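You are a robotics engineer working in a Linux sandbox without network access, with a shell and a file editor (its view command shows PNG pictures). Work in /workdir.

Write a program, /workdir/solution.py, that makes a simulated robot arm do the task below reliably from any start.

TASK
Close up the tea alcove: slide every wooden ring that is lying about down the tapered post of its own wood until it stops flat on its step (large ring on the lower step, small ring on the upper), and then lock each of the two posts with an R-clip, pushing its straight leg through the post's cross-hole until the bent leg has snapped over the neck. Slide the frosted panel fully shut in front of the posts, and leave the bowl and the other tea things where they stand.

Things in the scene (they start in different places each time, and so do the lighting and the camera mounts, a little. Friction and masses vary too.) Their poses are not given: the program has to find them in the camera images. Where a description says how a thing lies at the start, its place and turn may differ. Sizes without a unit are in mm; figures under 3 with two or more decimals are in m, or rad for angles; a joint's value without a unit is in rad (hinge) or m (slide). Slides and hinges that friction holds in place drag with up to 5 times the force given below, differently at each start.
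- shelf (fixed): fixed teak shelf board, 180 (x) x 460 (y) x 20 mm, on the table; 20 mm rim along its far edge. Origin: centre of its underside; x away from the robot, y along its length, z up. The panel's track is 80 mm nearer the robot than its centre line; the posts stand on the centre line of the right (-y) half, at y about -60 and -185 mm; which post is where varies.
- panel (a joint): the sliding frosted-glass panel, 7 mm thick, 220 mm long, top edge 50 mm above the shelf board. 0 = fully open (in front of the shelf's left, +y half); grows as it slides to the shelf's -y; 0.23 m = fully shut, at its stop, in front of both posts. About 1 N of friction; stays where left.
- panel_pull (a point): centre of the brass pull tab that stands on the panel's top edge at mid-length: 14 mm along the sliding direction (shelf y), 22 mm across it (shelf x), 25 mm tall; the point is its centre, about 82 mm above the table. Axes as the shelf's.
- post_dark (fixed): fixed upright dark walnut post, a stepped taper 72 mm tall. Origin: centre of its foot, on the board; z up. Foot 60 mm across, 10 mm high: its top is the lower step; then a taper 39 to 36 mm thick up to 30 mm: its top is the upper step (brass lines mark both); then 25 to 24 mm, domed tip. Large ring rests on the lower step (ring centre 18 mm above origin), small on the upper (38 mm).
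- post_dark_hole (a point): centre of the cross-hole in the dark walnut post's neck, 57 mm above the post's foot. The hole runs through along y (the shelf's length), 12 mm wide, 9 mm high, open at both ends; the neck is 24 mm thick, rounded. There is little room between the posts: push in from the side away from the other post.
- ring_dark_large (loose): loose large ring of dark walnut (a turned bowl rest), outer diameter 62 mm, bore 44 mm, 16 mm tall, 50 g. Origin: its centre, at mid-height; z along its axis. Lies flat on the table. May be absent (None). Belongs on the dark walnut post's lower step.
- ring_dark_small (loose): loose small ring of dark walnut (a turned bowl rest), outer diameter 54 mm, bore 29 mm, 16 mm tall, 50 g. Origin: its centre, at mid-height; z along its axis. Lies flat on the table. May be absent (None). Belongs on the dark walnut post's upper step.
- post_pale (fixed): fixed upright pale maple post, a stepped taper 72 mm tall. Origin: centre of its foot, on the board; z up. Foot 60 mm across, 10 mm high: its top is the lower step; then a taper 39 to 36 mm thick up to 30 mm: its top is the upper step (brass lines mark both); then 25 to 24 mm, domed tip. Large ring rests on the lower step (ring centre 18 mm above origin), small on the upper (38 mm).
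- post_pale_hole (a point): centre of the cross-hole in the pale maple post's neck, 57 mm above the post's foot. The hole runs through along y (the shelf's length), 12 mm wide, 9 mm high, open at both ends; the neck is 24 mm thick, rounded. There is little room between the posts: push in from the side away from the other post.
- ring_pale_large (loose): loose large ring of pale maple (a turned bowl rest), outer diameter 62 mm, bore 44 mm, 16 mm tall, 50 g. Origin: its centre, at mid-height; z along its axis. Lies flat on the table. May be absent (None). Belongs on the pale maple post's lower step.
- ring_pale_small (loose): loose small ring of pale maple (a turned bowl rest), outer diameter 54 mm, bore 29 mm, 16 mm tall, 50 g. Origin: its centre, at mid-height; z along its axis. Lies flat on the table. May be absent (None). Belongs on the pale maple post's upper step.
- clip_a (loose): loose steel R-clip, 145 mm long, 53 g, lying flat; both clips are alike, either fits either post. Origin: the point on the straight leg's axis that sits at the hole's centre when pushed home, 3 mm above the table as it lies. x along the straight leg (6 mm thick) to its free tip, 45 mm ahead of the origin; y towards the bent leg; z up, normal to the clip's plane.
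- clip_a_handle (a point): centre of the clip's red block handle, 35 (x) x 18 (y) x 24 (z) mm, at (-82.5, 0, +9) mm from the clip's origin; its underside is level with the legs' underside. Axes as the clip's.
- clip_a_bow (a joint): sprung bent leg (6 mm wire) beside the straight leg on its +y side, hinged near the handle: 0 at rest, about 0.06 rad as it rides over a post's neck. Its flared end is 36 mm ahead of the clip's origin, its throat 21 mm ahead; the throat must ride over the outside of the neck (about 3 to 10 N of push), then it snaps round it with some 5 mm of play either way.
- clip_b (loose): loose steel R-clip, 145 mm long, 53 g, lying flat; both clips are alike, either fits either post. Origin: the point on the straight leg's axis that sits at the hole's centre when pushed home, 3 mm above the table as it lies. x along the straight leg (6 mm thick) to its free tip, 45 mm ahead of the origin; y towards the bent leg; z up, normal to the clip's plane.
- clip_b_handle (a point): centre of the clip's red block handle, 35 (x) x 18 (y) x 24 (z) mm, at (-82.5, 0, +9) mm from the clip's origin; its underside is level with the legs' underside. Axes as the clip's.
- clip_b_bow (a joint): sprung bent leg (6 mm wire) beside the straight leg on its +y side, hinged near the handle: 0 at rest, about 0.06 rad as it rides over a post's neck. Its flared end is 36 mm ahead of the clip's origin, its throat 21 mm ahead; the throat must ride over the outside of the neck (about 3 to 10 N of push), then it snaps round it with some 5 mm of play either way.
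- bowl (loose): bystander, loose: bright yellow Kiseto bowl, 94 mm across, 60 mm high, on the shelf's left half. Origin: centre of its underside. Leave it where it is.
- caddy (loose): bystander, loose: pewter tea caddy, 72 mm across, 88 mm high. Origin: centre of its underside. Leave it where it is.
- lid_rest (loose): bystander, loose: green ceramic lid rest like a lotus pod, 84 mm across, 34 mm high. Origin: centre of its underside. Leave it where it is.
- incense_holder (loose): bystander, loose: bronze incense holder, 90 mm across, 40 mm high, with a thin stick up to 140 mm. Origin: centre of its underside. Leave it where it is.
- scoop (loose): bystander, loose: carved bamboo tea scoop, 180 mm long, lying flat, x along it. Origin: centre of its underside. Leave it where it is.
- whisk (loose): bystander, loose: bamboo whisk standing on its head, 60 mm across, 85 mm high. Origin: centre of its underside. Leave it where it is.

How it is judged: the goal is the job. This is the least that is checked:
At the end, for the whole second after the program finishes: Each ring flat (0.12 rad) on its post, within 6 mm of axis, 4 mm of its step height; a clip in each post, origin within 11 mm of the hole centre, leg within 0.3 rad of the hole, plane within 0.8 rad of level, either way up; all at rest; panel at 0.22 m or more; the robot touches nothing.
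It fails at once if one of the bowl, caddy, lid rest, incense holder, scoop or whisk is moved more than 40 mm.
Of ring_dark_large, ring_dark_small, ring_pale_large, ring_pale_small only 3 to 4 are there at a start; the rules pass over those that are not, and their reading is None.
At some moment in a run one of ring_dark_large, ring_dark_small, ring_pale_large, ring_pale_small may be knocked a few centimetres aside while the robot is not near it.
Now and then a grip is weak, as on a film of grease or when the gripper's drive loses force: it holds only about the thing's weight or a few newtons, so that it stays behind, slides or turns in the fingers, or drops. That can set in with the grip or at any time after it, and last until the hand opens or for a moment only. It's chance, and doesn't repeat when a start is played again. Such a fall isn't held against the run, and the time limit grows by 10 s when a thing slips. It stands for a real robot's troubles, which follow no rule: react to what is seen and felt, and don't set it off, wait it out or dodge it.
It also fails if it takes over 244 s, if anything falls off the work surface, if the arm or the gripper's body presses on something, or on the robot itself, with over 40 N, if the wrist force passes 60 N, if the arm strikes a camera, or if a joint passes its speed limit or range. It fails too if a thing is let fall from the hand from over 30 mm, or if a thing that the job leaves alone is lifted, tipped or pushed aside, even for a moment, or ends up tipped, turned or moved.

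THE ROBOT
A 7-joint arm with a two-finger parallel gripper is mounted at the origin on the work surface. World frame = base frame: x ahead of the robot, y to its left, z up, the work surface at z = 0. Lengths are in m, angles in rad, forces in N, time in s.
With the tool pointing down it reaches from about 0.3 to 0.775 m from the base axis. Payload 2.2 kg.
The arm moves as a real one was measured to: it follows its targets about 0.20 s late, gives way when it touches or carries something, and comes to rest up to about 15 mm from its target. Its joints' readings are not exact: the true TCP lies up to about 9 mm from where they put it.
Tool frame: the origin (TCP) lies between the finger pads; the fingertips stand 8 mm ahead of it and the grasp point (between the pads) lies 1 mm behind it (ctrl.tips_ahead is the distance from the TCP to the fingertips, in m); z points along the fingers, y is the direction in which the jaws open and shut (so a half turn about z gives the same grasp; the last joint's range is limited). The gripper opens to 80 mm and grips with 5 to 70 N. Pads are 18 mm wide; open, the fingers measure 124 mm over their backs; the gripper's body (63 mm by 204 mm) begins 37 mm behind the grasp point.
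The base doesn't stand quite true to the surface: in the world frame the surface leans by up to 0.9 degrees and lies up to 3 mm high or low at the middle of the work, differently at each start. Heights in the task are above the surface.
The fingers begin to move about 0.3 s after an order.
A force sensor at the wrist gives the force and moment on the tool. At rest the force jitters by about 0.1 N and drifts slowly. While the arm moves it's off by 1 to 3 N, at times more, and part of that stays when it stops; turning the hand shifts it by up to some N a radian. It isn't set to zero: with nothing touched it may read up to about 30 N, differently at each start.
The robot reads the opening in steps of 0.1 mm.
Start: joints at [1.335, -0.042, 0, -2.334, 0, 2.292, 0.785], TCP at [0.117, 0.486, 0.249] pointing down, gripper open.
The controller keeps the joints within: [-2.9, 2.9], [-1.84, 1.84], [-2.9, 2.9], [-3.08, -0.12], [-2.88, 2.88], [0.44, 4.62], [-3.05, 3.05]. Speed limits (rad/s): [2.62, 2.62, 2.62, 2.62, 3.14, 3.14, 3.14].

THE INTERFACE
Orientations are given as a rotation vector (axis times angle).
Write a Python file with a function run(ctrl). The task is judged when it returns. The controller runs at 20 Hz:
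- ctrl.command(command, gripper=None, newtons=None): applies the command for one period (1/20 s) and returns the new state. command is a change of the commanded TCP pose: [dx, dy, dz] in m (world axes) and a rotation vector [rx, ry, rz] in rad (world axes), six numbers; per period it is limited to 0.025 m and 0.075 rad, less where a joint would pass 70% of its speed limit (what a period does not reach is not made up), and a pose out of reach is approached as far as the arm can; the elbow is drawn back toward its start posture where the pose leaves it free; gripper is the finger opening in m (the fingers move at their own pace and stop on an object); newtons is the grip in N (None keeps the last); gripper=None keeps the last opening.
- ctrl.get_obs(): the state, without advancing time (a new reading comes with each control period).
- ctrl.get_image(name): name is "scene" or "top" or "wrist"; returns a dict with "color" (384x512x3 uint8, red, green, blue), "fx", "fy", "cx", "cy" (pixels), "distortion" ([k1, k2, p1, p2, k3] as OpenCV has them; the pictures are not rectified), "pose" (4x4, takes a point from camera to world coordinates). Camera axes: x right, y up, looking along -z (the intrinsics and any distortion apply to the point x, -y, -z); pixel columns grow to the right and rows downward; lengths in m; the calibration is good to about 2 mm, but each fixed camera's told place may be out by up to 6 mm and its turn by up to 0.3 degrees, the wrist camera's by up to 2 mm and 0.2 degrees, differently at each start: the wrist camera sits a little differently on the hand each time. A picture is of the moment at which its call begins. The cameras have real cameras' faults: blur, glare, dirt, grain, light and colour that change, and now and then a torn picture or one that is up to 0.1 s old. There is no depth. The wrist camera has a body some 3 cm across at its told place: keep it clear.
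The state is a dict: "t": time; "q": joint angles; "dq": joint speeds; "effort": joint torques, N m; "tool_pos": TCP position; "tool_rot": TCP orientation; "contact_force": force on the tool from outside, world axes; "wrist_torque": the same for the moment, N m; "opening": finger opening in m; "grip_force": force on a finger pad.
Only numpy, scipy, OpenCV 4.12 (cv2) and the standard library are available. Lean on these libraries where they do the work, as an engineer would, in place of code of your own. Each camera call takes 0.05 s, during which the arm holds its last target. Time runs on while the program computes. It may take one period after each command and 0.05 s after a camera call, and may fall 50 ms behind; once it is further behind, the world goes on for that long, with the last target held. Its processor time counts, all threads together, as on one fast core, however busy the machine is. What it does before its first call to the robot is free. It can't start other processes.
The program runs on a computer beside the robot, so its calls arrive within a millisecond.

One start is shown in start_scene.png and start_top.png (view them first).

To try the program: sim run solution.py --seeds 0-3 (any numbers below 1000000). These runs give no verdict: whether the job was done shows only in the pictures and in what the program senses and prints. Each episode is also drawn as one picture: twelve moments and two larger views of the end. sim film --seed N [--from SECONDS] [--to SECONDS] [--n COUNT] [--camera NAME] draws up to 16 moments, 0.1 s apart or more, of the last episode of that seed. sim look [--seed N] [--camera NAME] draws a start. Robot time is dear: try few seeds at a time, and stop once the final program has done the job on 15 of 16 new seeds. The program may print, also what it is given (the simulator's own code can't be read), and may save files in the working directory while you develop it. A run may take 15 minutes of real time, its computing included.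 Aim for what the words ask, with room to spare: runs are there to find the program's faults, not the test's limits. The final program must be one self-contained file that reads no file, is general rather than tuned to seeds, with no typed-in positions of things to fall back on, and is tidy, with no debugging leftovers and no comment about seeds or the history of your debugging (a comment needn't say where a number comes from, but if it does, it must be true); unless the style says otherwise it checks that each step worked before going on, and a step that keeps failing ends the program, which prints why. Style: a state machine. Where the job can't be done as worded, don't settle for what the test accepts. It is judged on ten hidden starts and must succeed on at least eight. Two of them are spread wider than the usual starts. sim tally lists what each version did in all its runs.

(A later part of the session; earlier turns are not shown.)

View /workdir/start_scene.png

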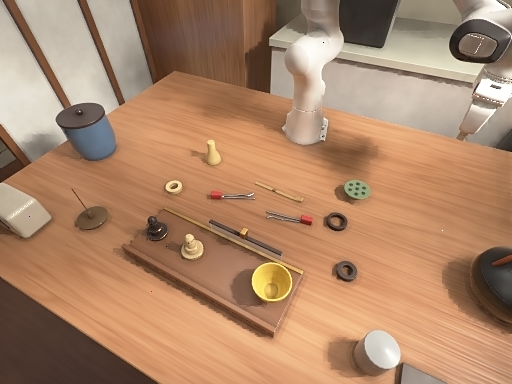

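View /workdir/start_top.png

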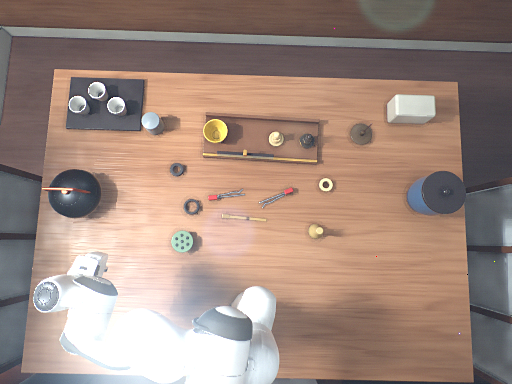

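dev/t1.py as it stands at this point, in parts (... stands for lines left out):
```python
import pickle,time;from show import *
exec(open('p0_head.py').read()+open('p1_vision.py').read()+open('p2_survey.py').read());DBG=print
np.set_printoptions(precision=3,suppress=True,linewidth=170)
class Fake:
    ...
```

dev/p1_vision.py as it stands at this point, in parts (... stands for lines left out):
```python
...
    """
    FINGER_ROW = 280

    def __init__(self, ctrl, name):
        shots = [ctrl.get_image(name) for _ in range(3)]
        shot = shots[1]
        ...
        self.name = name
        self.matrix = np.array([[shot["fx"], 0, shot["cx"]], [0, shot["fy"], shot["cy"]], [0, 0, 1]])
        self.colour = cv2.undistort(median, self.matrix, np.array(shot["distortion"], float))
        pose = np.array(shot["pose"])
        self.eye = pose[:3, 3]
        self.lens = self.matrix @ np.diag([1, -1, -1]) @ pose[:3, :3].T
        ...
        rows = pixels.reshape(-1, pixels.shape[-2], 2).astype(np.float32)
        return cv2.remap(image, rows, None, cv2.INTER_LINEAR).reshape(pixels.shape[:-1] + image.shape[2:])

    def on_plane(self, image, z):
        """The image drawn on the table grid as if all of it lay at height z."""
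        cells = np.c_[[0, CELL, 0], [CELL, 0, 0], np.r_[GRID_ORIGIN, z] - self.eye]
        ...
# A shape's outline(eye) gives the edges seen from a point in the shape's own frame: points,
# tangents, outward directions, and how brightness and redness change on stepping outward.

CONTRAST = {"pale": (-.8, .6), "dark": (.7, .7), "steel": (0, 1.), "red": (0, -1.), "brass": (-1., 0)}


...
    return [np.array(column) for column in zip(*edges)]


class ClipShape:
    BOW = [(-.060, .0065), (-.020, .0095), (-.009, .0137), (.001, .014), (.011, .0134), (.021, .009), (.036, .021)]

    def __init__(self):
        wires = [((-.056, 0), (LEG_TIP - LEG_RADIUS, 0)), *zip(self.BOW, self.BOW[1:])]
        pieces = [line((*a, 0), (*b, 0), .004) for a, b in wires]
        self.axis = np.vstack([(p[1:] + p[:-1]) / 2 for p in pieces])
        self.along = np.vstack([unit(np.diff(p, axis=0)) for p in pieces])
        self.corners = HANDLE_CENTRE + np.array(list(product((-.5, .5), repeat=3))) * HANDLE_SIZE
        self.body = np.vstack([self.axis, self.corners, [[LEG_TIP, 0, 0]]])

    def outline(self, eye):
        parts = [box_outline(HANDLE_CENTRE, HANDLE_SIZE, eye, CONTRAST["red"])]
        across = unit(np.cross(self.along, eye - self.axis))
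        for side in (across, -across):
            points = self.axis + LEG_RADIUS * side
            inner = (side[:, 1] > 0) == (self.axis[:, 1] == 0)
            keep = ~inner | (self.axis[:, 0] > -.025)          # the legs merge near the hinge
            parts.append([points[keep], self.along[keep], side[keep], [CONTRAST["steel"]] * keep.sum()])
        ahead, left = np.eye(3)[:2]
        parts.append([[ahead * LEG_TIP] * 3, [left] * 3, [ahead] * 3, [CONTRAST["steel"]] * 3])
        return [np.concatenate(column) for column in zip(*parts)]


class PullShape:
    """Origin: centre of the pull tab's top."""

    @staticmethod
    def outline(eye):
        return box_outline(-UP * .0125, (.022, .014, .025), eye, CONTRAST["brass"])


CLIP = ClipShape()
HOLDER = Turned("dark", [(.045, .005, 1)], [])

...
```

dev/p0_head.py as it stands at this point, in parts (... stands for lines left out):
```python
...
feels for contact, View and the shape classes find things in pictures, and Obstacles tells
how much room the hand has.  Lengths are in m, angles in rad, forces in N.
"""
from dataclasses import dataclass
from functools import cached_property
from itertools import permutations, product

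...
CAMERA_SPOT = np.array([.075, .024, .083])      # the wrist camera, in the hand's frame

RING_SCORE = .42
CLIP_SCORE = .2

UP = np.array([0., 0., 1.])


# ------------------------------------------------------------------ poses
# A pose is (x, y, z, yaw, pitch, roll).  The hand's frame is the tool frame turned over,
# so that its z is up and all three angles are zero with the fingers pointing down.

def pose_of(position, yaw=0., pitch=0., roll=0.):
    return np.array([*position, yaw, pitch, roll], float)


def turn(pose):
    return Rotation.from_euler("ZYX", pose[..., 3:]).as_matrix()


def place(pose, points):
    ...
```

```bash
cd /workdir/dev; python3 - <<'E'
s=open('p1_vision.py').read()
s=s.replace("def __init__(self, ctrl, name):","def __init__(self, ctrl, name, pose=None):").replace('pose = np.array(shot["pose"])','pose = np.array(shot["pose"]) if pose is None else pose')
s=s.replace('''    def on_plane(''','''    def hide(self, points):
        """Disregard the part of the picture that these points span."""
        cv2.fillConvexPoly(self.valid, cv2.convexHull(self.project(points).clip(-4000, 4000).astype(np.int32)), 0)

    def on_plane(''')
a=s.index('class ClipShape');b=s.index('class PullShape')
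s=s[:a]+'''class ClipShape:
    """Origin: the centre of the handle."""
    BOW = [(-.060, .0065), (-.020, .0095), (-.009, .0137), (.001, .014), (.011, .0134), (.021, .009), (.036, .021)]

    def __init__(self):
        wires = [((-.056, 0), (LEG_TIP - LEG_RADIUS, 0)), *zip(self.BOW, self.BOW[1:])]
        pieces = [line((*a, 0), (*b, 0), .004) - HANDLE_CENTRE for a, b in wires]
        self.axis = np.vstack([(p[1:] + p[:-1]) / 2 for p in pieces])
        self.along = np.vstack([unit(np.diff(p, axis=0)) for p in pieces])
        self.tip = [LEG_TIP, 0, 0] - HANDLE_CENTRE
        handle = np.array(list(product(np.linspace(-.5, .5, 7), (-.5, .5), (-.5, .5)))) * HANDLE_SIZE
        self.body = np.vstack([self.axis - UP * LEG_RADIUS, handle, self.tip])

    def outline(self, eye):
        parts = [box_outline(np.zeros(3), HANDLE_SIZE, eye, CONTRAST["red"])]
        across = unit(np.cross(self.along, eye - self.axis))
        for side in (across, -across):
            points = self.axis + LEG_RADIUS * side
            inner = (side[:, 1] > 0) == (self.axis[:, 1] == 0)
            keep = ~inner | (self.axis[:, 0] > .057)           # the legs merge near the hinge
            parts.append([points[keep], self.along[keep], side[keep], [CONTRAST["steel"]] * keep.sum()])
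        ahead, left = np.eye(3)[:2]
        parts.append([[self.tip] * 3, [left] * 3, [ahead] * 3, [CONTRAST["steel"]] * 3])
        return [np.concatenate(column) for column in zip(*parts)]


'''+s[s.index('CLIP = ClipShape()'):]
s=s.replace(', "brass": (-1., 0)','')
open('p1_vision.py','w').write(s)
s=open('p2_survey.py').read()
a=s.index('def clip_about');b=s.index('def find_clips');s=s[:a]+s[b:]
s=s.replace("clip_about([*xy, z + .012], yaw=spread(np.pi, .06))","around(pose_of([*xy, z + HANDLE_SIZE[2] / 2]), yaw=spread(np.pi, .06))")
a=s.index('    @property\n    def handle');b=s.index('def joint_support')
s=s[:a]+'''    def cells(self, margin):
        handle = cells_in(self.pose, (-.018 - margin, .018 + margin), (-.009 - margin, .009 + margin))
        return handle | cells_in(self.pose, (.018, CLIP.tip[0] + margin), (-.003 - margin, .017 + margin))


'''+s[b:]
s=s.replace('''        score = circle_map(views, rim_z, [radius]) + cv2.blur(unlike, (int(1.3 * radius / CELL),) * 2)
''','''        inside, about = (cv2.blur(unlike, (int(size * radius / CELL),) * 2) for size in (1.3, 4))
        score = circle_map(views, rim_z, [radius]) + 1.5 * (inside - about)
''').replace("(REACH < .95) & (abs","(REACH < .89) & (abs")
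s=s.replace('''    for z, top in ((.008, .025), (.030, .050), (.060, .095), (.130, .200)):
        solid = solid & (mean_on_plane(views, masks, z) > .62)
        solid = ndimage.binary_opening(solid, np.ones((3, 3)))
''','''    for z, top, least in ((.008, .025, 3), (.030, .050, 8), (.060, .095, 11), (.130, .200, 11)):
        solid = (solid & (mean_on_plane(views, masks, z) > .62)).astype(np.uint8)
        solid = cv2.morphologyEx(solid, cv2.MORPH_OPEN, np.ones((least, least), np.uint8)) > 0
''')
s=s.replace("Clip(post.pose).cells","Clip(compose(post.pose, pose_of(HANDLE_CENTRE))).cells").replace("thing.pose[2] < .012 else .050","thing.pose[2] < .022 else .050")
s=s.replace('''    measured: bool = False
''','''    measured: bool = False
''')
a=s.index('class StepFailed');b=s.index('@dataclass');s=s[:a]+s[b:]
a=s.index('def hand_points');b=s.index('class Obstacles')
s=s[:a]+'''def finger_points(opening, side, spacing=.01):
    return np.vstack([line([x, side * (opening / 2 + low), -TIPS_AHEAD],
                           [x, side * (opening / 2 + high), BODY_BEHIND], spacing)
                      for x, (low, high) in product((-.009, 0, .009), ((0, 0), (.009, .022)))])


def hand_points(opening, spacing=.01):
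    """The surfaces of the hand that can meet something, in the hand's frame."""
    body = around(np.zeros(6), x=np.linspace(-.0315, .0315, 2 + int(.063 / spacing)),
                  y=np.linspace(-.102, .102, 2 + int(.204 / spacing)), z=[BODY_BEHIND])[:, :3]
    fingers = [finger_points(opening, side, spacing) for side in (-1, 1)]
    camera = CAMERA_SPOT + circle(10) * .02 - UP * .018
    return np.vstack([body, *fingers, camera, circle(24) * .045 + UP * .1])


'''+s[b:]
open('p2_survey.py','w').write(s)
s=open('p0_head.py').read()
s=s.replace("from functools","from enum import Enum, auto\nfrom functools").replace("from dataclasses","from collections import Counter, deque\nfrom dataclasses")
s=s.replace('''UP = np.array([0., 0., 1.])
''','''UP = np.array([0., 0., 1.])


class StepFailed(Exception):
    """A step did not work; resume names the state to carry on from, if that is another one."""

    def __init__(self, reason, resume=None):
        super().__init__(reason)
        self.resume = resume


class GripLost(StepFailed):
    """The fingers have closed past the thing they held."""
''')
open('p0_head.py','w').write(s)
E
cat > p3_arm.py <<'E'
# ------------------------------------------------------------------ the arm

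DT = .05
TURNED_OVER = np.diag([1., -1., -1.])
LINKS = [(0, .333, 0), (0, 0, -1), (0, .316, 1), (.0825, 0, 1), (-.0825, .384, -1), (0, 0, 1), (.088, 0, 1)]
WRIST_HEIGHT = .21                  # of the last bending joint above the TCP
WRIST_REACH = .775
YAW_RANGE = 2.93                    # of the last joint, less a margin
# A rough model of how the arm gives way and sticks, from logged moves.
JOINT_STIFFNESS = np.array([30, 28, 48, 20, 38, 23, 9.])
TOOL_STIFFNESS = np.repeat([300, 11.], 3)
JOINT_FRICTION = np.array([.45, 1.1, .5, .75, 1.15, .62, .35])
FOLLOW = .28                        # share of its lag that the arm makes up in a period


def jacobian(q, tcp):
    frame, axes, origins = np.eye(4), [], []
    for (a, d, sa), c, s in zip(LINKS, np.cos(q), np.sin(q)):
        ca = 1 - abs(sa)
        frame = frame @ [[c, -s, 0, a], [s * ca, c * ca, -sa, -d * sa], [s * sa, c * sa, ca, d * ca], [0, 0, 0, 1]]
        axes.append(frame[:3, 2])
        origins.append(frame[:3, 3])
    return np.hstack([np.cross(axes, tcp - np.array(origins)), axes]).T


def gap(a, b):
    """The shift and the rotation vector that take pose b to pose a."""
    return np.r_[a[:3] - b[:3], Rotation.from_matrix(turn(a) @ turn(b).T).as_rotvec()]


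def size_of(motion):
    return np.linalg.norm(motion * [1, 1, 1, .1, .1, .1])


def middle_yaw(pose):
    """The yaw at which the last joint is in the middle of its range."""
    return np.arctan2(pose[..., 1], pose[..., 0]) + np.pi / 4


def unwound(pose):
    """The same pose, with its yaw counted as the last joint has to turn."""
    pose = pose.copy()
    pose[..., 3] = middle_yaw(pose) + wrap(pose[..., 3] - middle_yaw(pose))
    return pose


def wrist_can_turn(pose):
    return abs(wrap(pose[..., 3] - middle_yaw(pose))) < YAW_RANGE


def beyond_reach(pose):
    return max(0, np.linalg.norm(place(pose, UP * WRIST_HEIGHT)[:2]) - WRIST_REACH)


def path_through(poses, speed=.45):
    """One pose per period along the waypoints, with the corners and the ends rounded."""
    poses = np.array(poses)
    steps = np.diff(poses, axis=0)
    times = np.max([np.linalg.norm(steps[:, :2], axis=1) / speed, abs(steps[:, 2]) / min(speed, .22),
                    np.linalg.norm(steps[:, 3:], axis=1) / 1.25,
                    abs(steps[:, 3] - np.diff(middle_yaw(poses))) / 1.6], axis=0)
    times = np.r_[0, np.cumsum(times + 1e-4)]
    window = np.hanning(11) / np.hanning(11).sum()
    ticks = np.arange(-8, times[-1] / DT + 10) * DT
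    path = np.column_stack([np.convolve(np.interp(ticks, times, column), window, "valid") for column in poses.T])
    path[:, 3] = middle_yaw(path) + (path[:, 3] - middle_yaw(path)).clip(-YAW_RANGE - .03, YAW_RANGE + .03)
    return path


class Arm:
    """Makes the hand follow a reference pose in spite of the joints' friction."""

    def __init__(self, ctrl):
        self.ctrl = ctrl
        self.wrenches = deque(maxlen=10)
        self.read(ctrl.get_obs())
        self.ref = self.previous = self.expected = self.pose
        self.integral, self.offset, self.drive = np.zeros(6), np.zeros(6), np.zeros(7)
        self.order = (None, None)
        self.held_width = None
        hand = np.eye(4)
        hand[:3, :3], hand[:3, 3] = turn(self.pose), self.pose[:3]
        self.camera_mount = np.linalg.solve(hand, ctrl.get_image("wrist")["pose"])

    def read(self, obs):
        self.obs, self.opening = obs, obs["opening"]
        rotation = Rotation.from_rotvec(obs["tool_rot"]).as_matrix() @ TURNED_OVER
        self.pose = unwound(pose_of(obs["tool_pos"], *Rotation.from_matrix(rotation).as_euler("ZYX")))
        self.wrenches.append(np.r_[obs["contact_force"], obs["wrist_torque"]])
        self.jacobian = jacobian(obs["q"], self.pose[:3])
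        self.velocity = self.jacobian @ obs["dq"]

    def step(self, ref):
        """One period.  The command is the reference plus an offset: an integral of the tracking
        error, what it takes to overcome each joint's friction, and some damping."""
        jac, stride, error = self.jacobian, gap(ref, self.ref), gap(self.expected, self.pose)
        wanted = jac.T @ np.linalg.solve(jac @ jac.T + 1e-4 * np.eye(6), error + 2 * stride)
        self.drive += .65 * (np.clip(wanted / .0045, -1, 1) - self.drive)
        stiffness = np.diag(JOINT_STIFFNESS) + jac.T @ (TOOL_STIFFNESS[:, None] * jac)
        friction = jac @ np.linalg.solve(stiffness, JOINT_FRICTION * self.drive)
        calm = 1 / (1 + (size_of(gap(ref, self.expected)) / .013) ** 2)
        self.integral *= .9 + .1 * calm
        self.integral += calm * np.r_[.12 * limit(error[:3], .005), .2 * limit(error[3:], .025)]
        damping = FOLLOW * gap(self.previous, self.expected) - self.velocity * DT
        change = stride + self.integral + 1.1 * friction + 1.7 * damping - self.offset
        change = np.r_[limit(change[:3], .0245), limit(change[3:], .074)]
        self.offset += change - stride
        self.read(self.ctrl.command(change, *self.order))
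        self.previous, self.ref = self.ref, ref
        self.expected = self.expected + FOLLOW * (self.previous - self.expected)
        if self.held_width and self.opening < self.held_width - .004:
            self.held_width = None
            raise GripLost("it slipped out of the fingers")

    def halt(self):
        """Stop where the hand is, and stop pressing."""
        self.step(np.r_[self.pose[:3], self.ref[3:]])
        self.previous = self.expected = self.ref

    def follow(self, path):
        for ref in path:
            usual = np.mean(self.wrenches, 0)[:3]
            self.step(ref)
            if np.linalg.norm(self.wrenches[-1][:3] - usual) > BUMP_FORCE:
                self.halt()
                raise StepFailed("the hand bumped into something")

    def move(self, *poses, speed=.45):
        self.follow(path_through([self.ref, *map(unwound, poses)], speed))

    def settle(self, within=.003, patience=1.2):
        """Wait until the hand is at its reference and all but still."""
        for _ in range(round(patience / DT)):
            if size_of(gap(self.ref, self.pose)) < within and size_of(self.velocity) < 4 * within:
                return
            self.step(self.ref)

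    def feel(self, goal, speed, force, give=0., lever=None):
        """Go straight to the goal unless something resists with this force; returns whether it did.

        give (m/s per N) lets sideways forces bend the path.  For a touch at the end of a
        lever, the moment counts as well, as it is the steadier reading.
        """
        start, goal = self.ref, unwound(goal)
        ahead, length = unit(goal[:3] - start[:3]), np.linalg.norm(goal[:3] - start[:3])
        rest, bend, integral = np.mean(list(self.wrenches)[-4:], 0), np.zeros(3), self.integral.copy()
        for tick in range(1, int((length / speed + 1.2) / DT)):
            self.step(shifted(start + (goal - start) * min(1, tick * speed * DT / length), bend))
            wrench = self.wrenches[-1] - rest
            resistance = -wrench[:3] @ ahead
            if lever is not None:
                arm = np.cross(lever, -ahead)
                resistance = (resistance + 2 * wrench[3:] @ arm / (arm @ arm)) / 3
            if resistance > force:
                self.touched = self.pose
                self.integral += ahead @ (integral - self.integral)[:3] * np.r_[ahead, 0, 0, 0]
                self.halt()
                return True
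            sideways = wrench[:3] - (wrench[:3] @ ahead) * ahead
            bend = limit(bend + give * DT * (sideways - limit(sideways, 1.)), .007)
            if (goal - self.pose)[:3] @ ahead < .0008:
                break
        self.ref = shifted(goal, bend)
        return False

    def fingers(self, opening, newtons=None, wait=True):
        self.order, self.held_width = (opening, newtons), None
        for tick in range(36 * wait):
            before = self.opening
            self.step(self.ref)
            if abs(self.opening - opening) < .002 or (tick > 8 and abs(self.opening - before) < .0002):
                return

    def look(self):
        self.settle()
        view = View(self.ctrl, "wrist")
        self.read(self.ctrl.get_obs())
        return view

    def look_in_hand(self):
        """A wrist view in the hand's own frame, with only the fingers masked."""
        view = View(self.ctrl, "wrist", self.camera_mount)
        view.valid[5:-5, 5:-5] = 1
        for side in (-1, 1):
            view.hide(finger_points(self.opening - .001, side))
        self.read(self.ctrl.get_obs())
        return view


E
cat > p4_job.py <<'E'
# ------------------------------------------------------------------ the job

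class State(Enum):
    SURVEY = auto()
    CHOOSE = auto()
    MEASURE_POST = auto()
    SIGHT_RING = auto()
    CARRY_RING = auto()
    LOWER_RING = auto()
    CHECK_RING = auto()
    SIGHT_CLIP = auto()
    SHIFT_CLIP = auto()
    CARRY_CLIP = auto()
    TOUCH_POST = auto()
    THREAD_CLIP = auto()
    SNAP_CLIP = auto()
    CHECK_CLIP = auto()
    REGRIP_CLIP = auto()
    GRASP = auto()
    PUT_BACK = auto()
    SEARCH = auto()
    SHUT_PANEL = auto()
    DONE = auto()


MAX_FAILURES = 5
ROOM = .012                                     # the clearance the hand should have
RING_GRASP_HEIGHT = .013                        # of the TCP above a ring's underside
CLIP_GRASP = pose_of([.004, 0, .006])           # the hand on a clip's handle, camera towards the tip
CLIP_OPENING = .042
# How far the clip's origin is short of home ...
TIP_OVER_POST = -.038
TIP_BEFORE_HOLE = -.066
TIP_IN_HOLE = -.040


def survey_poses(radius=.47):
    """High wrist-camera views that sweep the arm's reach from left to right."""
    return [pose_of([radius + .04 * (y == 0), y, .38], 0, -.27) for y in (.33, 0, -.33)]


class Job:
    """Each state is the method of the same name; it returns the next state or raises StepFailed."""

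    def __init__(self, ctrl):
        self.ctrl, self.arm = ctrl, Arm(ctrl)
        self.scene = None
        self.thing = self.post = None           # the ring or clip being dealt with, and where it goes
        self.obstacles = None                   # everything but that thing
        self.grasp_pose = self.opening = self.after_grasp = None
        self.held = None                        # the thing's pose in the hand's frame
        self.posture = self.hole_lift = None    # the clip's angles to the hole, and the hole's felt extra height
        self.threaded = False
        self.failures = Counter()

    def run(self):
        state = State.SURVEY
        while state is not State.DONE:
            try:
                DBG('STATE',state.name,round(self.arm.obs['t'],1))
                state = getattr(self, state.name.lower())()
            except StepFailed as failure:
                print(f"{self.arm.obs['t']:.1f} s, {state.name}: {failure}")
                self.failures[state, self.thing] += 1
                if self.failures[state, self.thing] >= MAX_FAILURES:
                    print(f"Giving up: {state.name} keeps failing ({failure}).")
                    return
                state = self.after_loss() if isinstance(failure, GripLost) else failure.resume or state
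        print(f"Done after {self.arm.obs['t']:.1f} s: rings seated, posts locked, panel shut.")

    def after_loss(self):
        """The thing may have come to rest on its post; if not it has to be found."""
        self.thing.pose = compose(self.arm.pose, self.held)
        if self.threaded:
            return State.CHECK_CLIP
        if isinstance(self.thing, Ring) and apart(self.thing.pose, self.post.pose) < .02:
            return State.CHECK_RING
        return State.SEARCH

    def tries(self, state):
        return self.failures[state, self.thing]

    # -------------------------------------------------------------- getting about

    def load_points(self):
        points = hand_points(max(self.arm.opening, self.arm.order[0] or 0), .015)
        return np.vstack([points, place(self.held, self.thing.body)]) if self.arm.held_width else points

    def travel(self, goal, via=None, rise=.03):
        """Go to the goal by the lowest path that keeps clear of everything."""
        start, goal, points = self.arm.ref, unwound(goal), self.load_points()
        stops = [start, goal] if via is None else [start, unwound(via), goal]
        needed = min(ROOM + .006, self.obstacles.room([start, goal], points).min() - .002)
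        for height in min(start[2], goal[2]) + rise + np.array([0, .02, .04, .06, .08, .11, .15, .2]):
            path = path_through([start, *[at_height(stop, max(stop[2], height)) for stop in stops], goal])
            if self.obstacles.room(path, points).min() >= needed:
                break
        self.arm.follow(path)

    def look_from(self, pose):
        """A wrist view from this pose, or from as little above it as is clear."""
        pose = unwound(pose)
        poses = around(pose, z=np.arange(0, .16, .01))
        clear = self.obstacles.room(poses, self.load_points()) > ROOM
        self.travel(poses[clear.argmax() if clear.any() else -1], rise=.03 if self.arm.ref[2] < .06 else 0)
        return self.arm.look()

    def in_front_of(self, goal):
        """A low waypoint off the shelf, so that a load spends little time above it; None if not needed."""
        shelf = self.scene.shelf
        if local(shelf, self.arm.ref[:3])[0] > -.10 and apart(self.arm.ref, goal) < .2:
            return None
        return pose_of(place(shelf, [-.17, local(shelf, goal[:3])[1], 0]), goal[3])

    # -------------------------------------------------------------- planning the work

    def survey(self):
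        views = [View(self.ctrl, name) for name in ("top", "scene")]
        poses = survey_poses(.47 + .03 * self.tries(State.SURVEY))
        for pose in poses if self.arm.pose[1] > 0 else poses[::-1]:
            self.arm.move(pose)
            self.arm.settle(.006)
            views.append(View(self.ctrl, "wrist"))
        self.scene = Scene(views)
        return State.CHOOSE

    def choose(self):
        """All rings first, the large before the small; then the clips; then the panel."""
        scene, self.thing, self.threaded = self.scene, None, False
        self.obstacles = scene.obstacles()
        for self.post in (scene.outer, scene.inner):
            if not self.post.measured:
                return State.MEASURE_POST
            rings = sorted((ring for ring in scene.rings if ring.wood == self.post.wood), key=lambda r: -r.width)
            if rings:
                self.thing = rings[0]
                return State.SIGHT_RING
        for self.post in (scene.inner, scene.outer):
            if not self.post.locked:
                self.thing = min(scene.clips, key=self.clip_effort)
                return State.SIGHT_CLIP
        return State.SHUT_PANEL

    def measure_post(self):
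        """Look from low down, with the hand turned as it will be when it works there."""
        post, scene = self.post, self.scene
        shape = post_shape(post.wood)

        def sight(view, shape, guess):
            start = best_pose(view, shape, around(guess, x=spread(.016, .001), y=spread(.016, .001)))
            start = best_pose(view, shape, around(start, x=spread(.002, .001), y=spread(.002, .001), z=spread(.009, .003)))
            return fit(view, shape, start, [.004, .004, .006, 0, 0, 0])

        to_holder = None
        if post is scene.outer and apart(scene.things["incense holder"], post.pose) < .22:
            holder = pose_of([*scene.things["incense holder"], 0])
            view = self.look_from(compose(pose_of([*holder[:2], .2], post.pose[3]), pose_of([.045, -CAMERA_SPOT[1], 0])))
            seen, _ = sight(view, shape, post.pose)
            holder, quality = fit(view, HOLDER, best_pose(view, HOLDER, around(
                at_height(holder, seen[2] - BOARD_TOP), x=spread(.016, .001), y=spread(.016, .001))), [.004, .004, .001, 0, 0, 0])
            to_holder = (holder - seen)[:2] if quality > .3 else None
            DBG('holder',quality,to_holder,scene.things["incense holder"]-post.pose[:2])
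        back = .052 + .01 * self.tries(State.MEASURE_POST)
        pose, quality = sight(self.look_from(compose(post.pose, pose_of([-back, -CAMERA_SPOT[1], .075]))), shape, post.pose)
        DBG('post',post.wood,pose[:3],pose[:3]-post.pose[:3],quality)
        if quality < .3:
            raise StepFailed(f"the {post.wood} post is not clearly seen")
        post.pose, post.measured = pose, True
        if to_holder is not None:
            scene.things["incense holder"] = pose[:2] + to_holder
        if all(p.measured for p in scene.posts):
            yaw = scene.shelf[3]
            scene.inner.pose[3], scene.outer.pose[3] = yaw - np.pi / 2, yaw + np.pi / 2
        return State.CHOOSE

    # -------------------------------------------------------------- taking hold, and mishaps

    def grasp(self):
        arm, thing, grasp = self.arm, self.thing, self.grasp_pose
        again = State.SIGHT_RING if isinstance(thing, Ring) else State.SIGHT_CLIP
        arm.fingers(self.opening, wait=False)
        self.travel(shifted(grasp, UP * .018), rise=.02)
        arm.settle()
        if arm.feel(grasp, .05, 6):
            early = arm.touched[2] - grasp[2]
            DBG('early',early)
            arm.move(shifted(arm.ref, UP * (.03 if early > .006 else .004)))
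            if early > .006:
                raise StepFailed("a finger landed on something", again)
        arm.fingers(0, 40 if isinstance(thing, Ring) else 60)
        widths = (thing.width, HANDLE_SIZE[0]) if self.after_grasp is State.SHIFT_CLIP else (thing.width,)
        if min(abs(arm.opening - width) for width in widths) > .004:
            closed = arm.opening
            arm.fingers(self.opening)
            raise StepFailed(f"the fingers closed to {closed * 1000:.0f} mm", again)
        arm.held_width = arm.opening
        self.held = compose(invert(arm.pose), thing.pose)
        DBG('grasped',arm.opening,self.held)
        self.held[1], self.held[5] = 0, 0        # the jaws centre it and square it up
        self.held[3] = 0 if isinstance(thing, Ring) else np.pi / 2 * round(self.held[3] / (np.pi / 2))
        if isinstance(thing, Ring) and apart(thing.pose, self.post.pose) < .03:
            arm.move(at_height(arm.ref, self.post.pose[2] + POST_TOP + .025), speed=.06)
        return self.after_grasp

    def measure_grip(self):
        """Update how the thing sits in the fingers; returns whether that is fit to work with."""
        view, shape, is_ring = self.arm.look_in_hand(), self.thing.shape, isinstance(self.thing, Ring)
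        sigma = [.004, .002, .003, 0, .03, .01] if is_ring else [.004, .002, .002, .015, .04, .02]
        near = around(self.held, x=spread(.005, .001), y=spread(.003, .001), z=spread(.004, .002))
        pose, quality = fit(view, shape, best_pose(view, shape, near), sigma)
        DBG('grip',pose,quality)
        if quality < .6:
            far = around(self.held * [0, 1, 0, 1, 0, 0], x=spread(.024, .002), z=np.arange(-.022, .003, .003),
                         pitch=np.r_[-.6:-.2:.1, -.2:.3:.05, .3:1.3:.1])
            other, other_quality = fit(view, shape, best_pose(view, shape, far), sigma)
            DBG('grip far',other,other_quality)
            if other_quality > quality + .08:
                pose, quality = other, other_quality
        if quality < .25:
            return False
        self.held = pose
        if is_ring:
            return abs(pose[0]) < .012 and abs(pose[4]) < .15 and pose[2] > -.022
        return -.016 < pose[0] < .008 and abs(pose[4]) < .12 and pose[2] > -.014

    def set_down(self, pose, newtons):
        """Lower the thing on to the surface at this pose and let go."""
        arm = self.arm
        hand = compose(pose, invert(self.held))
        hand[4:] = hand[4:].clip(-.3, .3)
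        lowest = (place(self.held, self.thing.body) @ turn(hand).T)[:, 2].min()
        self.travel(at_height(hand, max(hand[2], -lowest) + .015))
        arm.order = (0, newtons)
        arm.settle(.005)
        arm.feel(shifted(hand, -UP * .012), .035, 4)
        self.thing.pose = pose
        arm.fingers(min(.08, arm.opening + .024))

    def put_back(self):
        """Put a thing that has shifted in the fingers where it lay; a light grip lets it level itself."""
        self.set_down(self.thing.pose, 5)
        return State.SIGHT_RING if isinstance(self.thing, Ring) else State.SIGHT_CLIP

    def search(self):
        """Find a thing that is not where it was: first near there, then all over the table."""
        thing, scene, arm = self.thing, self.scene, self.arm
        arm.fingers(.08, wait=False)
        shelf, is_ring = scene.shelf_cells(), isinstance(thing, Ring)
        others = [t.cells(0) for t in scene.rings + scene.clips if type(t) is type(thing) and t is not thing]
        others += [cells_near(post.pose, .035) for post in scene.posts if is_ring]
        others += [cells_near(place(post.pose, HANDLE_CENTRE), .03) for post in scene.posts if post.locked]
        allowed = WORKSPACE & ~np.any(others, 0)
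        above = pose_of([*limit(thing.pose[:2], .68), .27], arm.ref[3], -.2)
        above = compose(above, pose_of([-.06, 0, 0]))
        wide = sorted(survey_poses(.52) + survey_poses(.38), key=lambda pose: apart(pose, thing.pose))
        for pose in [above] + wide:
            views, found = [self.look_from(pose)], []
            for z, where in ((0., allowed & ~shelf), (BOARD_TOP, allowed & shelf)):
                if is_ring:
                    found += [(scores[thing.wood, thing.size] - RING_SCORE, spot)
                              for spot, scores in ring_candidates(views, where, z, 3)
                              if max(scores, key=scores.get) == (thing.wood, thing.size)]
                else:
                    found += [(score - CLIP_SCORE, clip.pose) for score, clip in find_clips(views, where, 1, z)]
            margin, spot = max(found, key=lambda item: item[0], default=(0, None))
            DBG('search',margin,spot)
            if margin > 0:
                thing.pose = spot
                return State.SIGHT_RING if is_ring else State.SIGHT_CLIP
        if is_ring and not thing.confirmed and len(scene.rings) + scene.seated > 3:
            scene.rings.remove(thing)           # a false find of the survey
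            return State.CHOOSE
        raise StepFailed("it is nowhere to be seen", State.CHECK_RING if is_ring else State.CHECK_CLIP)

    # -------------------------------------------------------------- rings

    def ring_grasp(self):
        """Of the yaws that leave the hand room, the one that needs least turning."""
        grasps = unwound(around(pose_of(self.thing.pose[:3] + UP * RING_GRASP_HEIGHT), yaw=spread(np.pi, .1)))
        grasps = grasps[abs(grasps[:, 3] - middle_yaw(grasps)) < YAW_RANGE - .2]
        room = self.obstacles.room(grasps, hand_points(.08))
        turning = abs(grasps[:, 3] - self.arm.ref[3]) + abs(grasps[:, 3] - unwound(self.post.pose)[3])
        best = np.argmax(np.minimum(room, .025) - .0015 * turning)
        DBG('room',room[best],grasps[best,3])
        if room[best] < 0:
            raise StepFailed("there is no room for the hand at the ring")
        return grasps[best]

    def sight_ring(self):
        ring = self.thing
        self.arm.fingers(.08, wait=False)
        self.obstacles = self.scene.obstacles(without=ring)
        view = self.look_from(compose(self.ring_grasp(), pose_of([-.02, -.01, .095])))
        start = best_pose(view, ring.shape, around(ring.pose, x=spread(.015, .001), y=spread(.015, .001)))
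        pose, quality = fit(view, ring.shape, start, [.004, .004, .008, 0, 0, 0], (6, 4, 2))
        DBG('ring',ring.wood,ring.size,pose[:3],pose[:3]-ring.pose[:3],quality)
        if quality < .55:
            starts = [around(pose_of([*xy, ring.pose[2]]), x=spread(.006, .001), y=spread(.006, .001)) for _, xy in
                      peaks_of(circle_map([view], ring.pose[2] + RING_HEIGHT, RING_RADII[ring.size]), cells_near(ring.pose, .09), 2)]
            fits = [fit(view, ring.shape, best_pose(view, ring.shape, poses), [.004, .004, .008, 0, .1, .1], (8, 6, 4, 2))
                    for poses in starts]
            pose, quality = max(fits + [(pose, quality)], key=lambda item: item[1])
            DBG('ring wide',pose,quality)
        if quality - wrong_wood([view], Ring(ring.wood, ring.size, pose)) < .4:
            raise StepFailed(f"the {ring.wood} {ring.size} ring is not where it was", State.SEARCH)
        moved, ring.pose, ring.confirmed = apart(pose, ring.pose), pose, True
        if moved > .025:
            return State.SIGHT_RING
        self.grasp_pose, self.opening, self.after_grasp = self.ring_grasp(), .08, State.CARRY_RING
        return State.GRASP

    def hand_for_ring(self, height, aside=(0, 0)):
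        """The hand pose that holds the ring level on its post's axis, its underside this far above the foot."""
        return compose(compose(self.post.pose, pose_of([*aside, height])), invert(self.held * [1, 1, 1, 0, 1, 0]))

    def carry_ring(self):
        """Stop just short of the post, where the camera sees the ring against bare board."""
        goal = self.hand_for_ring(POST_TOP + .015, (-.04, 0))
        self.travel(goal, self.in_front_of(goal))
        self.arm.settle(.008)
        if not self.measure_grip():
            raise StepFailed("the ring has shifted in the fingers", State.PUT_BACK)
        return State.LOWER_RING

    def lower_ring(self):
        """Take the ring down its post, to its step or until the palm nears the post's tip."""
        arm, step = self.arm, RING_STEP[self.thing.size]
        aside = [(0, 0), (.003, 0), (-.003, 0), (0, .003), (0, -.003)][self.tries(State.LOWER_RING)]
        above = self.hand_for_ring(POST_TOP + .009, aside)
        arm.move(shifted(above, UP * .005), above, speed=.15)
        arm.settle(.0015)
        seat = self.hand_for_ring(step, aside)
        palm = self.post.pose[2] + POST_TOP - BODY_BEHIND + .003
        lowest = max(seat[2], palm)
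        blocked = arm.feel(at_height(seat, max(seat[2] - .004, palm)), .04, 6, give=.004)
        DBG('lowered',blocked,arm.pose[2]-lowest,arm.pose[:2]-seat[:2])
        if blocked and arm.touched[2] > lowest + .005:
            arm.move(at_height(arm.ref, above[2] + .005), speed=.1)
            raise StepFailed("the ring caught on the post", State.CARRY_RING)
        arm.fingers(min(.08, self.thing.width + .016))
        return State.CHECK_RING

    def check_ring(self):
        ring, post, arm = self.thing, self.post, self.arm
        arm.fingers(.08, wait=arm.opening < ring.width)
        over = compose(post.pose, pose_of([.012 * (self.tries(State.CHECK_RING) % 3), 0, .11]))
        if apart(arm.ref, post.pose) < .03:
            arm.move(at_height(arm.ref, over[2] - .02), over)
        view = self.look_from(over)
        view.valid[5:-5, 5:-5] = 1
        for side in (-1, 1):
            view.hide(place(arm.pose, finger_points(arm.opening - .002, side)))
        view.hide(place(post.pose, np.vstack([circle(12) * .012 + UP * z for z in (.046, .068)])))
        shape = ring_shape(ring.wood, ring.size, on_post=True)
        seat = shifted(post.pose, UP * RING_STEP[ring.size])
        seated = support(view, shape, around(seat, x=spread(.004, .001), y=spread(.004, .001), z=spread(.003, .003))).max()
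        perches = around(seat, x=spread(.009, .0015), y=spread(.009, .0015), z=np.arange(.012, .045, .004))
        perch, perched = fit(view, ring.shape, best_pose(view, ring.shape, perches), [.003, .003, .003, 0, .15, .15], (8, 5, 3, 2))
        DBG('seated',seated,perched,perch-seat)
        if perched > max(seated, .4) and perch[2] > seat[2] + .008:
            self.grasp_pose = pose_of([*perch[:2], max(perch[2] + RING_GRASP_HEIGHT, post.pose[2] + .038)], post.pose[3])
            ring.pose, self.opening, self.after_grasp = perch, .08, State.CARRY_RING
            raise StepFailed("the ring sits too high on the post", State.GRASP)
        if seated < .3:
            raise StepFailed("the ring is not on its step", State.SEARCH)
        self.scene.rings.remove(ring)
        self.scene.seated += 1
        return State.CHOOSE

    # -------------------------------------------------------------- clips

    def working_grasp(self, clip_pose, obstacles):
        """A grasp the clip can be pushed home with, or None.  If the last joint cannot turn
        far enough, the hand comes down a little askew and the jaws turn the clip."""
        for skew in (0, .07, -.07, .14, -.14, .2, -.2):
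            turned = clip_pose + pose_of([0, 0, 0], skew)
            grasp = compose(turned, CLIP_GRASP)
            if (wrist_can_turn(grasp) and obstacles.room(grasp, hand_points(CLIP_OPENING))[0] > ROOM
                    and (skew == 0 or obstacles.room(turned, CLIP.body)[0] > .008)):
                return grasp
        return None

    def clip_effort(self, clip):
        grasp = self.working_grasp(clip.pose, self.scene.obstacles(without=clip))
        if grasp is None:
            return 20
        return abs(unwound(grasp)[3] - unwound(self.post.pose)[3]) + 3 * apart(grasp, self.post.pose)

    def any_grasp(self):
        """The roomiest way to get hold of the handle, by its sides or its ends, and the opening for it."""
        options = []
        for quarter, skew, pitch, roll in product(range(4), (0, -.2, .2), (0, -.3, .3), (0, -.15, .15)):
            opening = CLIP_OPENING + .018 * (quarter % 2)
            grasp = compose(self.thing.pose, pose_of([0, 0, .008], quarter * np.pi / 2 + skew, pitch, roll))
            if wrist_can_turn(grasp):
                room = self.obstacles.room(grasp, hand_points(opening, .015))[0]
                awkward = .02 * abs(skew) + .012 * abs(pitch) + .04 * abs(roll) + .001 * abs(unwound(grasp)[3] - self.arm.ref[3])
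                options.append((min(room, .02) - awkward, room, grasp, opening))
        _, room, grasp, opening = max(options, key=lambda option: option[0])
        DBG('any grasp',room,compose(invert(self.thing.pose),grasp))
        if room < .002:
            raise StepFailed("there is no room for the hand at the clip")
        return grasp, opening

    def sight_clip(self):
        clip = self.thing
        self.threaded = False
        self.obstacles = self.scene.obstacles(without=clip)
        self.arm.fingers(CLIP_OPENING, wait=False)
        above = unwound(compose(clip.pose * [1, 1, 1, 1, 0, 0], pose_of([.04, -.01, .13])))
        above[3] = middle_yaw(above) + np.clip(above[3] - middle_yaw(above), .05 - YAW_RANGE, YAW_RANGE - .05)
        view = self.look_from(above)
        start = best_pose(view, CLIP, around(clip.pose, x=spread(.015, .002), y=spread(.015, .002), yaw=spread(.12, .03)))
        pose, quality = fit(view, CLIP, start, [.004, .004, .008, .05, .01, .01], (6, 4, 2))
        DBG('clip',pose,pose-clip.pose,quality)
        if quality < .55:
            leaning = around(start, x=spread(.004, .002), y=spread(.004, .002), yaw=spread(.06, .03), pitch=spread(.3, .1), roll=spread(.6, .3))
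            pose, quality = max((pose, quality), fit(view, CLIP, best_pose(view, CLIP, leaning), [.004, .004, .01, .05, .1, .2], (6, 4, 2)),
                                key=lambda item: item[1])
            DBG('clip wide',pose,quality)
        if quality < .35:
            raise StepFailed("the clip is not where it was", State.SEARCH)
        clip.pose = pose
        self.grasp_pose, self.opening, self.after_grasp = self.working_grasp(pose, self.obstacles), CLIP_OPENING, State.CARRY_CLIP
        if self.grasp_pose is None:
            (self.grasp_pose, self.opening), self.after_grasp = self.any_grasp(), State.SHIFT_CLIP
        return State.GRASP

    def shift_clip(self):
        """Move a clip that is hemmed in to the nearest spot where it can be taken up properly."""
        lying = pose_of([*self.thing.pose[:2], HANDLE_SIZE[2] / 2], self.thing.pose[3])
        spots = around(lying, x=spread(.2, .02), y=spread(.2, .02), yaw=spread(1.2, .3))
        spots = spots[np.argsort(np.linalg.norm((spots - lying) * [1, 1, 0, .12, 0, 0], axis=1))]
        reach = np.linalg.norm(spots[:, :2], axis=1)
        spots = spots[(reach > .36) & (reach < .7) & (abs(wrap(spots[:, 3] - middle_yaw(spots))) < YAW_RANGE - .1)]
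        spots = spots[self.obstacles.room(spots, CLIP.body[::3]) > .012]
        next_hand = place(CLIP_GRASP, hand_points(CLIP_OPENING, .015))
        this_hand = local(self.held, hand_points(self.opening, .015))
        for spot in spots:
            if (self.obstacles.room(spot, next_hand)[0] > ROOM + .008 and self.obstacles.room(spot, this_hand)[0] > ROOM
                    and wrist_can_turn(compose(spot, invert(self.held)))):
                DBG('shift',spot-lying)
                self.set_down(spot, 60)
                return State.SIGHT_CLIP
        raise StepFailed("there is no free spot for the clip", State.PUT_BACK)

    def hand_for_clip(self, along, up=0., left=0., posture=None):
        """The hand pose that puts the clip's origin this far along the hole.  The posture's
        angles turn the clip about a point just inside the hole's mouth."""
        angles = self.posture if posture is None else posture
        pivot = compose(self.post.pose, pose_of([-.005, left, HOLE_HEIGHT + self.hole_lift + up], *angles))
        return compose(compose(pivot, pose_of(HANDLE_CENTRE + [along + .005, 0, 0])), invert(self.held))

    def choose_posture(self):
        """Go in square if that is within reach and clear of the incense stick; otherwise
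        use as little as will do of the play that the leg has in the hole."""
        points = np.vstack([hand_points(self.thing.width + .004, .005), place(self.held, CLIP.body)])
        stick, top = self.scene.things["incense holder"], STICK_TOP + self.post.pose[2] - BOARD_TOP
        postures = sorted(product((0, -.08, .08, -.16, .16), (0, .035, .07), (0, -.1, .1, -.2, .2, -.3, .3)),
                          key=lambda angles: np.linalg.norm(np.array(angles) / [.16, .07, .3]))
        options = []
        for posture in postures:
            hands = line(*(unwound(self.hand_for_clip(along, posture=posture)) for along in (TIP_BEFORE_HOLE, .003)), .006)
            world = points @ turn(hands[0]).T + hands[:, None, :3]
            room = np.hypot(np.linalg.norm(world[..., :2] - stick, axis=2), np.maximum(world[..., 2] - top, 0)).min()
            options.append((min(room - ROOM, 0) - .5 * beyond_reach(hands[0]), posture, room))
            if options[-1][0] == 0:
                break
        DBG('posture',max(options, key=lambda option: option[0]),options[0])
        return max(options, key=lambda option: option[0])[1]

    def carry_clip(self):
        self.hole_lift = 0.
        self.posture = self.choose_posture()
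        goal = self.hand_for_clip(TIP_OVER_POST, .035)
        via = self.in_front_of(goal)
        if via is not None:
            self.travel(at_height(via, .075 + .01 * self.tries(State.CARRY_CLIP)))
            self.arm.settle(.02)
            if not self.measure_grip():
                raise StepFailed("the clip has shifted in the fingers", State.PUT_BACK)
        self.travel(self.hand_for_clip(TIP_OVER_POST, .035), rise=0)
        self.arm.settle(.008)
        if not self.measure_grip():
            raise StepFailed("the clip has shifted in the fingers", State.PUT_BACK)
        return State.TOUCH_POST

    def touch_post(self):
        """Touch the post's flat top with the straight leg: that tells how high the hole is for this grip."""
        arm, top = self.arm, POST_TOP + LEG_RADIUS - HOLE_HEIGHT
        self.posture = self.choose_posture()
        arm.move(self.hand_for_clip(TIP_OVER_POST, top + .010), speed=.1)
        arm.settle(.0015)
        lever = turn(arm.pose) @ place(self.held, CLIP.tip)
        if not arm.feel(self.hand_for_clip(TIP_OVER_POST, top - .010), .012, .9, lever=lever):
            raise StepFailed("the leg missed the post's top", State.CARRY_CLIP)
        leg = place(self.held, [-TIP_OVER_POST, 0, 0] - HANDLE_CENTRE)
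        self.hole_lift = (place(arm.touched, leg) - place(self.hand_for_clip(TIP_OVER_POST, top), leg))[2] + TOUCH_SAG
        DBG('hole lift',self.hole_lift)
        arm.move(self.hand_for_clip(TIP_OVER_POST, top + .004), self.hand_for_clip(TIP_BEFORE_HOLE, top + .004),
                 self.hand_for_clip(TIP_BEFORE_HOLE, .004), speed=.08)
        return State.THREAD_CLIP

    def thread_clip(self):
        arm = self.arm
        left = (0, .002, -.002, .004, -.004)[self.tries(State.THREAD_CLIP)]
        for up in (0, .002, -.002):
            arm.move(self.hand_for_clip(TIP_BEFORE_HOLE, up, left), speed=.08)
            arm.settle(.001)
            blocked = arm.feel(self.hand_for_clip(TIP_IN_HOLE, up, left), .02, 4, give=.003)
            before = self.held
            self.measure_grip()
            DBG('thread',blocked,up,self.progress(),local(self.post.pose,place(compose(arm.pose,self.held),CLIP.tip)))
            if self.progress() > TIP_IN_HOLE - .006:
                self.threaded, self.held = True, np.r_[self.held[0], before[1:]]
                return State.SNAP_CLIP
            shifted_in_hand = abs(self.held[0] - before[0]) > .003 or abs(self.held[4] - before[4]) > .04
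            if shifted_in_hand:
                break
            self.held = before
        arm.move(compose(arm.ref, pose_of([-max(0, self.progress() - TIP_BEFORE_HOLE), 0, 0])), speed=.05)
        arm.move(shifted(arm.ref, UP * .04))
        raise StepFailed("the leg did not find the hole", State.PUT_BACK if shifted_in_hand else State.CARRY_CLIP)

    def progress(self, clip_pose=None):
        """How far the clip's origin is past home, along the hole."""
        clip_pose = compose(self.arm.pose, self.held) if clip_pose is None else clip_pose
        return local(self.post.pose, place(clip_pose, -HANDLE_CENTRE))[0]

    def snap_clip(self):
        """Push on along the leg until the bow has ridden over the neck, and let go."""
        arm = self.arm
        ahead = turn(compose(arm.ref, self.held))[:, 0]
        blocked = arm.feel(shifted(arm.ref, ahead * (.001 - self.progress(compose(arm.ref, self.held)))), .025, 22, give=.002)
        DBG('snap',blocked,self.progress())
        arm.settle(.002, .4)
        arm.fingers(.032)
        return State.CHECK_CLIP

    def check_clip(self):
        arm, post = self.arm, self.post
        arm.fingers(.032, wait=arm.opening < .025)
        over = compose(post.pose, pose_of([-.065 - .01 * (self.tries(State.CHECK_CLIP) % 3), -.01, .15]))
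        if self.threaded:
            arm.move(shifted(arm.ref, UP * .04), over)
        view = self.look_from(over)
        hole = shifted(post.pose, UP * HOLE_HEIGHT)
        leans = around(hole, yaw=spread(.24, .04), pitch=(-.16, -.08), roll=(-.7, -.35, 0))
        poses = [pose_of(place(lean, HANDLE_CENTRE + [along, 0, 0]), *lean[3:]) for lean in leans for along in np.r_[-.048:.012:.003]]
        pose, quality = fit(view, CLIP, best_pose(view, CLIP, poses), [.004, .004, .003, .05, .04, .25], (6, 4, 2))
        origin = local(hole, place(pose, -HANDLE_CENTRE))
        DBG('check clip',origin,pose[3:]-hole[3:],quality)
        if quality < .25 or np.hypot(*origin[1:]) > .012:
            self.threaded = False
            raise StepFailed("the clip is not in the hole", State.SEARCH)
        if origin[0] < -.007:
            self.thing.pose, self.threaded = pose, True
            raise StepFailed(f"the clip is {-origin[0] * 1000:.0f} mm short of home", State.REGRIP_CLIP)
        self.scene.clips.remove(self.thing)
        post.locked = True
        return State.CHOOSE

    def regrip_clip(self):
        """Take hold again of a clip that hangs part of the way in."""
        arm, clip = self.arm, self.thing
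        grasp = compose(clip.pose * [1, 1, 1, 1, 1, 0] + pose_of([0, 0, 0], roll=np.clip(clip.pose[5], -.3, .3)), CLIP_GRASP)
        arm.fingers(CLIP_OPENING, wait=False)
        arm.move(shifted(grasp, UP * .06), shifted(grasp, UP * .022))
        arm.settle()
        if arm.feel(grasp, .04, 4):
            raise StepFailed("a finger landed on the clip", State.CHECK_CLIP)
        arm.fingers(0, 60)
        if abs(arm.opening - clip.width) > .004:
            arm.fingers(CLIP_OPENING)
            raise StepFailed("the fingers missed the handle", State.CHECK_CLIP)
        arm.held_width, self.held = arm.opening, invert(CLIP_GRASP)
        self.measure_grip()
        arm.move(self.hand_for_clip(self.progress()), speed=.03)
        arm.settle()
        return State.SNAP_CLIP

    # -------------------------------------------------------------- the panel

    def pull_pose(self, slide):
        """The hand astride the pull tab, jaws along the track, fingertips just above the panel."""
        lift = self.scene.inner.pose[2] - BOARD_TOP
        return compose(self.scene.shelf, pose_of([TRACK_X, PULL_OPEN_Y - slide, PULL_TOP + lift - .007]))

    def sight_pull(self):
        view = self.look_from(compose(self.pull_pose(self.scene.slide), pose_of([-.035, -CAMERA_SPOT[1], .09])))
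        slide, contrast = find_pull([view], shifted(self.scene.shelf, UP * (self.scene.inner.pose[2] - BOARD_TOP)))
        DBG('pull',slide,contrast)
        if contrast < .1:
            raise StepFailed("the pull tab is not to be seen")
        return slide

    def shut_panel(self):
        """Push the tab with the inside of one finger until the panel meets its stop."""
        arm, scene, opening = self.arm, self.scene, .044
        arm.fingers(opening, wait=False)
        scene.slide = self.sight_pull()
        astride = self.pull_pose(scene.slide)
        arm.move(shifted(astride, UP * .04), shifted(astride, UP * .022))
        arm.settle()
        if arm.feel(astride, .05, 5):
            arm.move(shifted(astride, UP * .05))
            raise StepFailed("a finger landed on the panel")
        lead = (opening - .014) / 2
        rest = np.mean(arm.wrenches, 0)
        stopped = (scene.slide < PANEL_TRAVEL - .03 and arm.feel(self.pull_pose(PANEL_TRAVEL + lead - .015), .08, 14)
                   or arm.feel(self.pull_pose(PANEL_TRAVEL + lead + .02), .02, 11, rest=rest))
        scene.slide = PULL_OPEN_Y - local(scene.shelf, arm.pose[:3])[1] - lead
        DBG('panel',stopped,scene.slide)
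        clear = self.pull_pose(scene.slide + .004)
        arm.move(clear, shifted(clear, UP * .05), speed=.15)
        self.obstacles = scene.obstacles()
        seen = self.sight_pull()
        if not stopped or min(seen, scene.slide) < PANEL_TRAVEL - .008:
            raise StepFailed(f"the panel stands at {seen * 1000:.0f} mm")
        return State.DONE


def run(ctrl):
    Job(ctrl).run()
E
python3 - <<'E'
s=open('p3_arm.py').read()
s=s.replace("give=0., lever=None):","give=0., lever=None, rest=None):").replace("        rest, bend, integral = np.mean(list(self.wrenches)[-4:], 0), np.zeros(3), self.integral.copy()","        rest = np.mean(list(self.wrenches)[-4:], 0) if rest is None else rest\n        bend, integral = np.zeros(3), self.integral.copy()").replace("        self.held_width = None\n        hand","        self.held_width = self.touched = None\n        hand").replace("FOLLOW = .28 ","BUMP_FORCE = 14\nFOLLOW = .28 ")
s=s.replace("        self.ref = shifted(goal, bend)\n","")
open('p3_arm.py','w').write(s)
s=open('p2_survey.py').read().replace("        self.slide, c =","        self.seated = 0\n        self.slide, c =");open('p2_survey.py','w').write(s)
s=open('p4_job.py').read().replace("CLIP_OPENING = .042\n","CLIP_OPENING = .042\nTOUCH_SAG = .0005                               # how far the leg gives before a touch is felt\n");open('p4_job.py','w').write(s)
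s=open('p0_head.py').read().replace("CLIP_SCORE = .2","CLIP_SCORE = .38");open('p0_head.py','w').write(s)
E
cat > hook.py <<'E'

# ---- dev hook
import pickle,traceback
np.set_printoptions(precision=4,suppress=True,linewidth=200,legacy='1.25')
_FITS=[];_LOG=[];_VIEWS=[];_TXT=[];_ST=['']
def DBG(*a):
    a=[round(float(x),4) if isinstance(x,(float,np.floating)) else x for x in a]
    if a[0]=='STATE':_ST[0]=a[1]
    _TXT.append(' '.join(map(str,a)))
_print=print
def print(*a): _print(*a);_TXT.append('!! '+' '.join(map(str,a)))
_fit=fit
def fit(view,shape,start,sigma,reaches=(5,3,2)):
    p,q=_fit(view,shape,start,sigma,reaches)
    px,_=drawn(view,shape.outline(local(p,view.eye)),p)
    _FITS.append((view.idx,px,q,_ST[0],_LOG[-1][0]));return p,q
_vi=View.__init__
def _init(s,ctrl,name,pose=None):
    _vi(s,ctrl,name,pose);s.idx=len(_VIEWS);_VIEWS.append(dict(color=s.colour,eye=s.eye,lens=s.lens,matrix=s.matrix,name=name,state=_ST[0],t=_LOG[-1][0] if _LOG else 0))
View.__init__=_init
_step=Arm.step
def _st(s,ref):
    try:_step(s,ref)
    finally:_LOG.append((s.obs['t'],_ST[0],s.ref,s.pose,s.expected,s.wrenches[-1],s.opening,s.obs['grip_force'],s.obs['q'],s.integral.copy()))
Arm.step=_st
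_run=run
def run(ctrl):
    key=int(abs(ctrl.get_image('top')['pose'][:3].sum())*1e4);_print('key',key)
    try:_run(ctrl)
    except Exception: print(traceback.format_exc())
    finally:
        open(f'dev/data/run_{key}.txt','w').write('\n'.join(_TXT)+'\n')
        pickle.dump((_FITS,_LOG,_VIEWS),open(f'dev/data/run_{key}.pkl','wb'))
E
cat > build.sh <<'E'
cd /workdir/dev
cat p0_head.py p1_vision.py p2_survey.py p3_arm.py p4_job.py > all.py
cat all.py hook.py > trial.py
grep -v '^ *DBG(' all.py > ../solution.py
E
cat > r.sh <<'E'
bash /workdir/dev/build.sh; cd /workdir
sim run ${2:-dev/trial.py} --seeds $1 | tee dev/last.txt | grep -v '^  printed'
python3 - <<'P'
import re,shutil,os
for s,k in re.findall(r'seed (\d+): (?:(?!\nseed ).)*?key (\d+)',open('/workdir/dev/last.txt').read(),re.S):
    for e in('txt','pkl'):
        f=f'/workdir/dev/data/run_{k}.{e}'
        if os.path.exists(f):shutil.move(f,f'/workdir/dev/data/s{s}.{e}')
P
E
cat > fits.py <<'E'
import pickle,sys;from show import *
F,L,V=pickle.load(open(f'/workdir/dev/data/s{sys.argv[1]}.pkl','rb'));t0,t1=(float(sys.argv[2]),float(sys.argv[3])) if len(sys.argv)>3 else(0,999)
pat=sys.argv[4] if len(sys.argv)>4 else ''
O=[]
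for i,v in enumerate(V):
    if t0<=v['t']<=t1 and v['state']!='SURVEY' and pat in v['state']:
        im=v['color'].copy();qs=[]
        for k,(j,px,q,st,t) in enumerate([f for f in F if f[0]==i]):
            for p in px.clip(-999,999):cv2.circle(im,(int(round(p[0]*16)),int(round(p[1]*16))),10,[(0,255,0),(0,255,255),(255,0,255),(0,0,255)][k%4],-1,cv2.LINE_AA,4)
            qs.append(round(float(q),2))
        cv2.putText(im,f"{v['t']:.1f} {v['state']} {qs}",(3,16),0,.6,(255,255,255),2);O.append(im)
if len(O)>12:O=[cv2.resize(o,None,fx=.62,fy=.62,interpolation=cv2.INTER_AREA) for o in O]
grid(O,5 if len(O)>12 else 3)
E
python3 t3.py | grep -E "caddy|incense|whisk|lid|clips" | cut -c1-110 | head -20; df -h /workdir | tail -1; time bash r.sh 1; cat data/s1.txt
```

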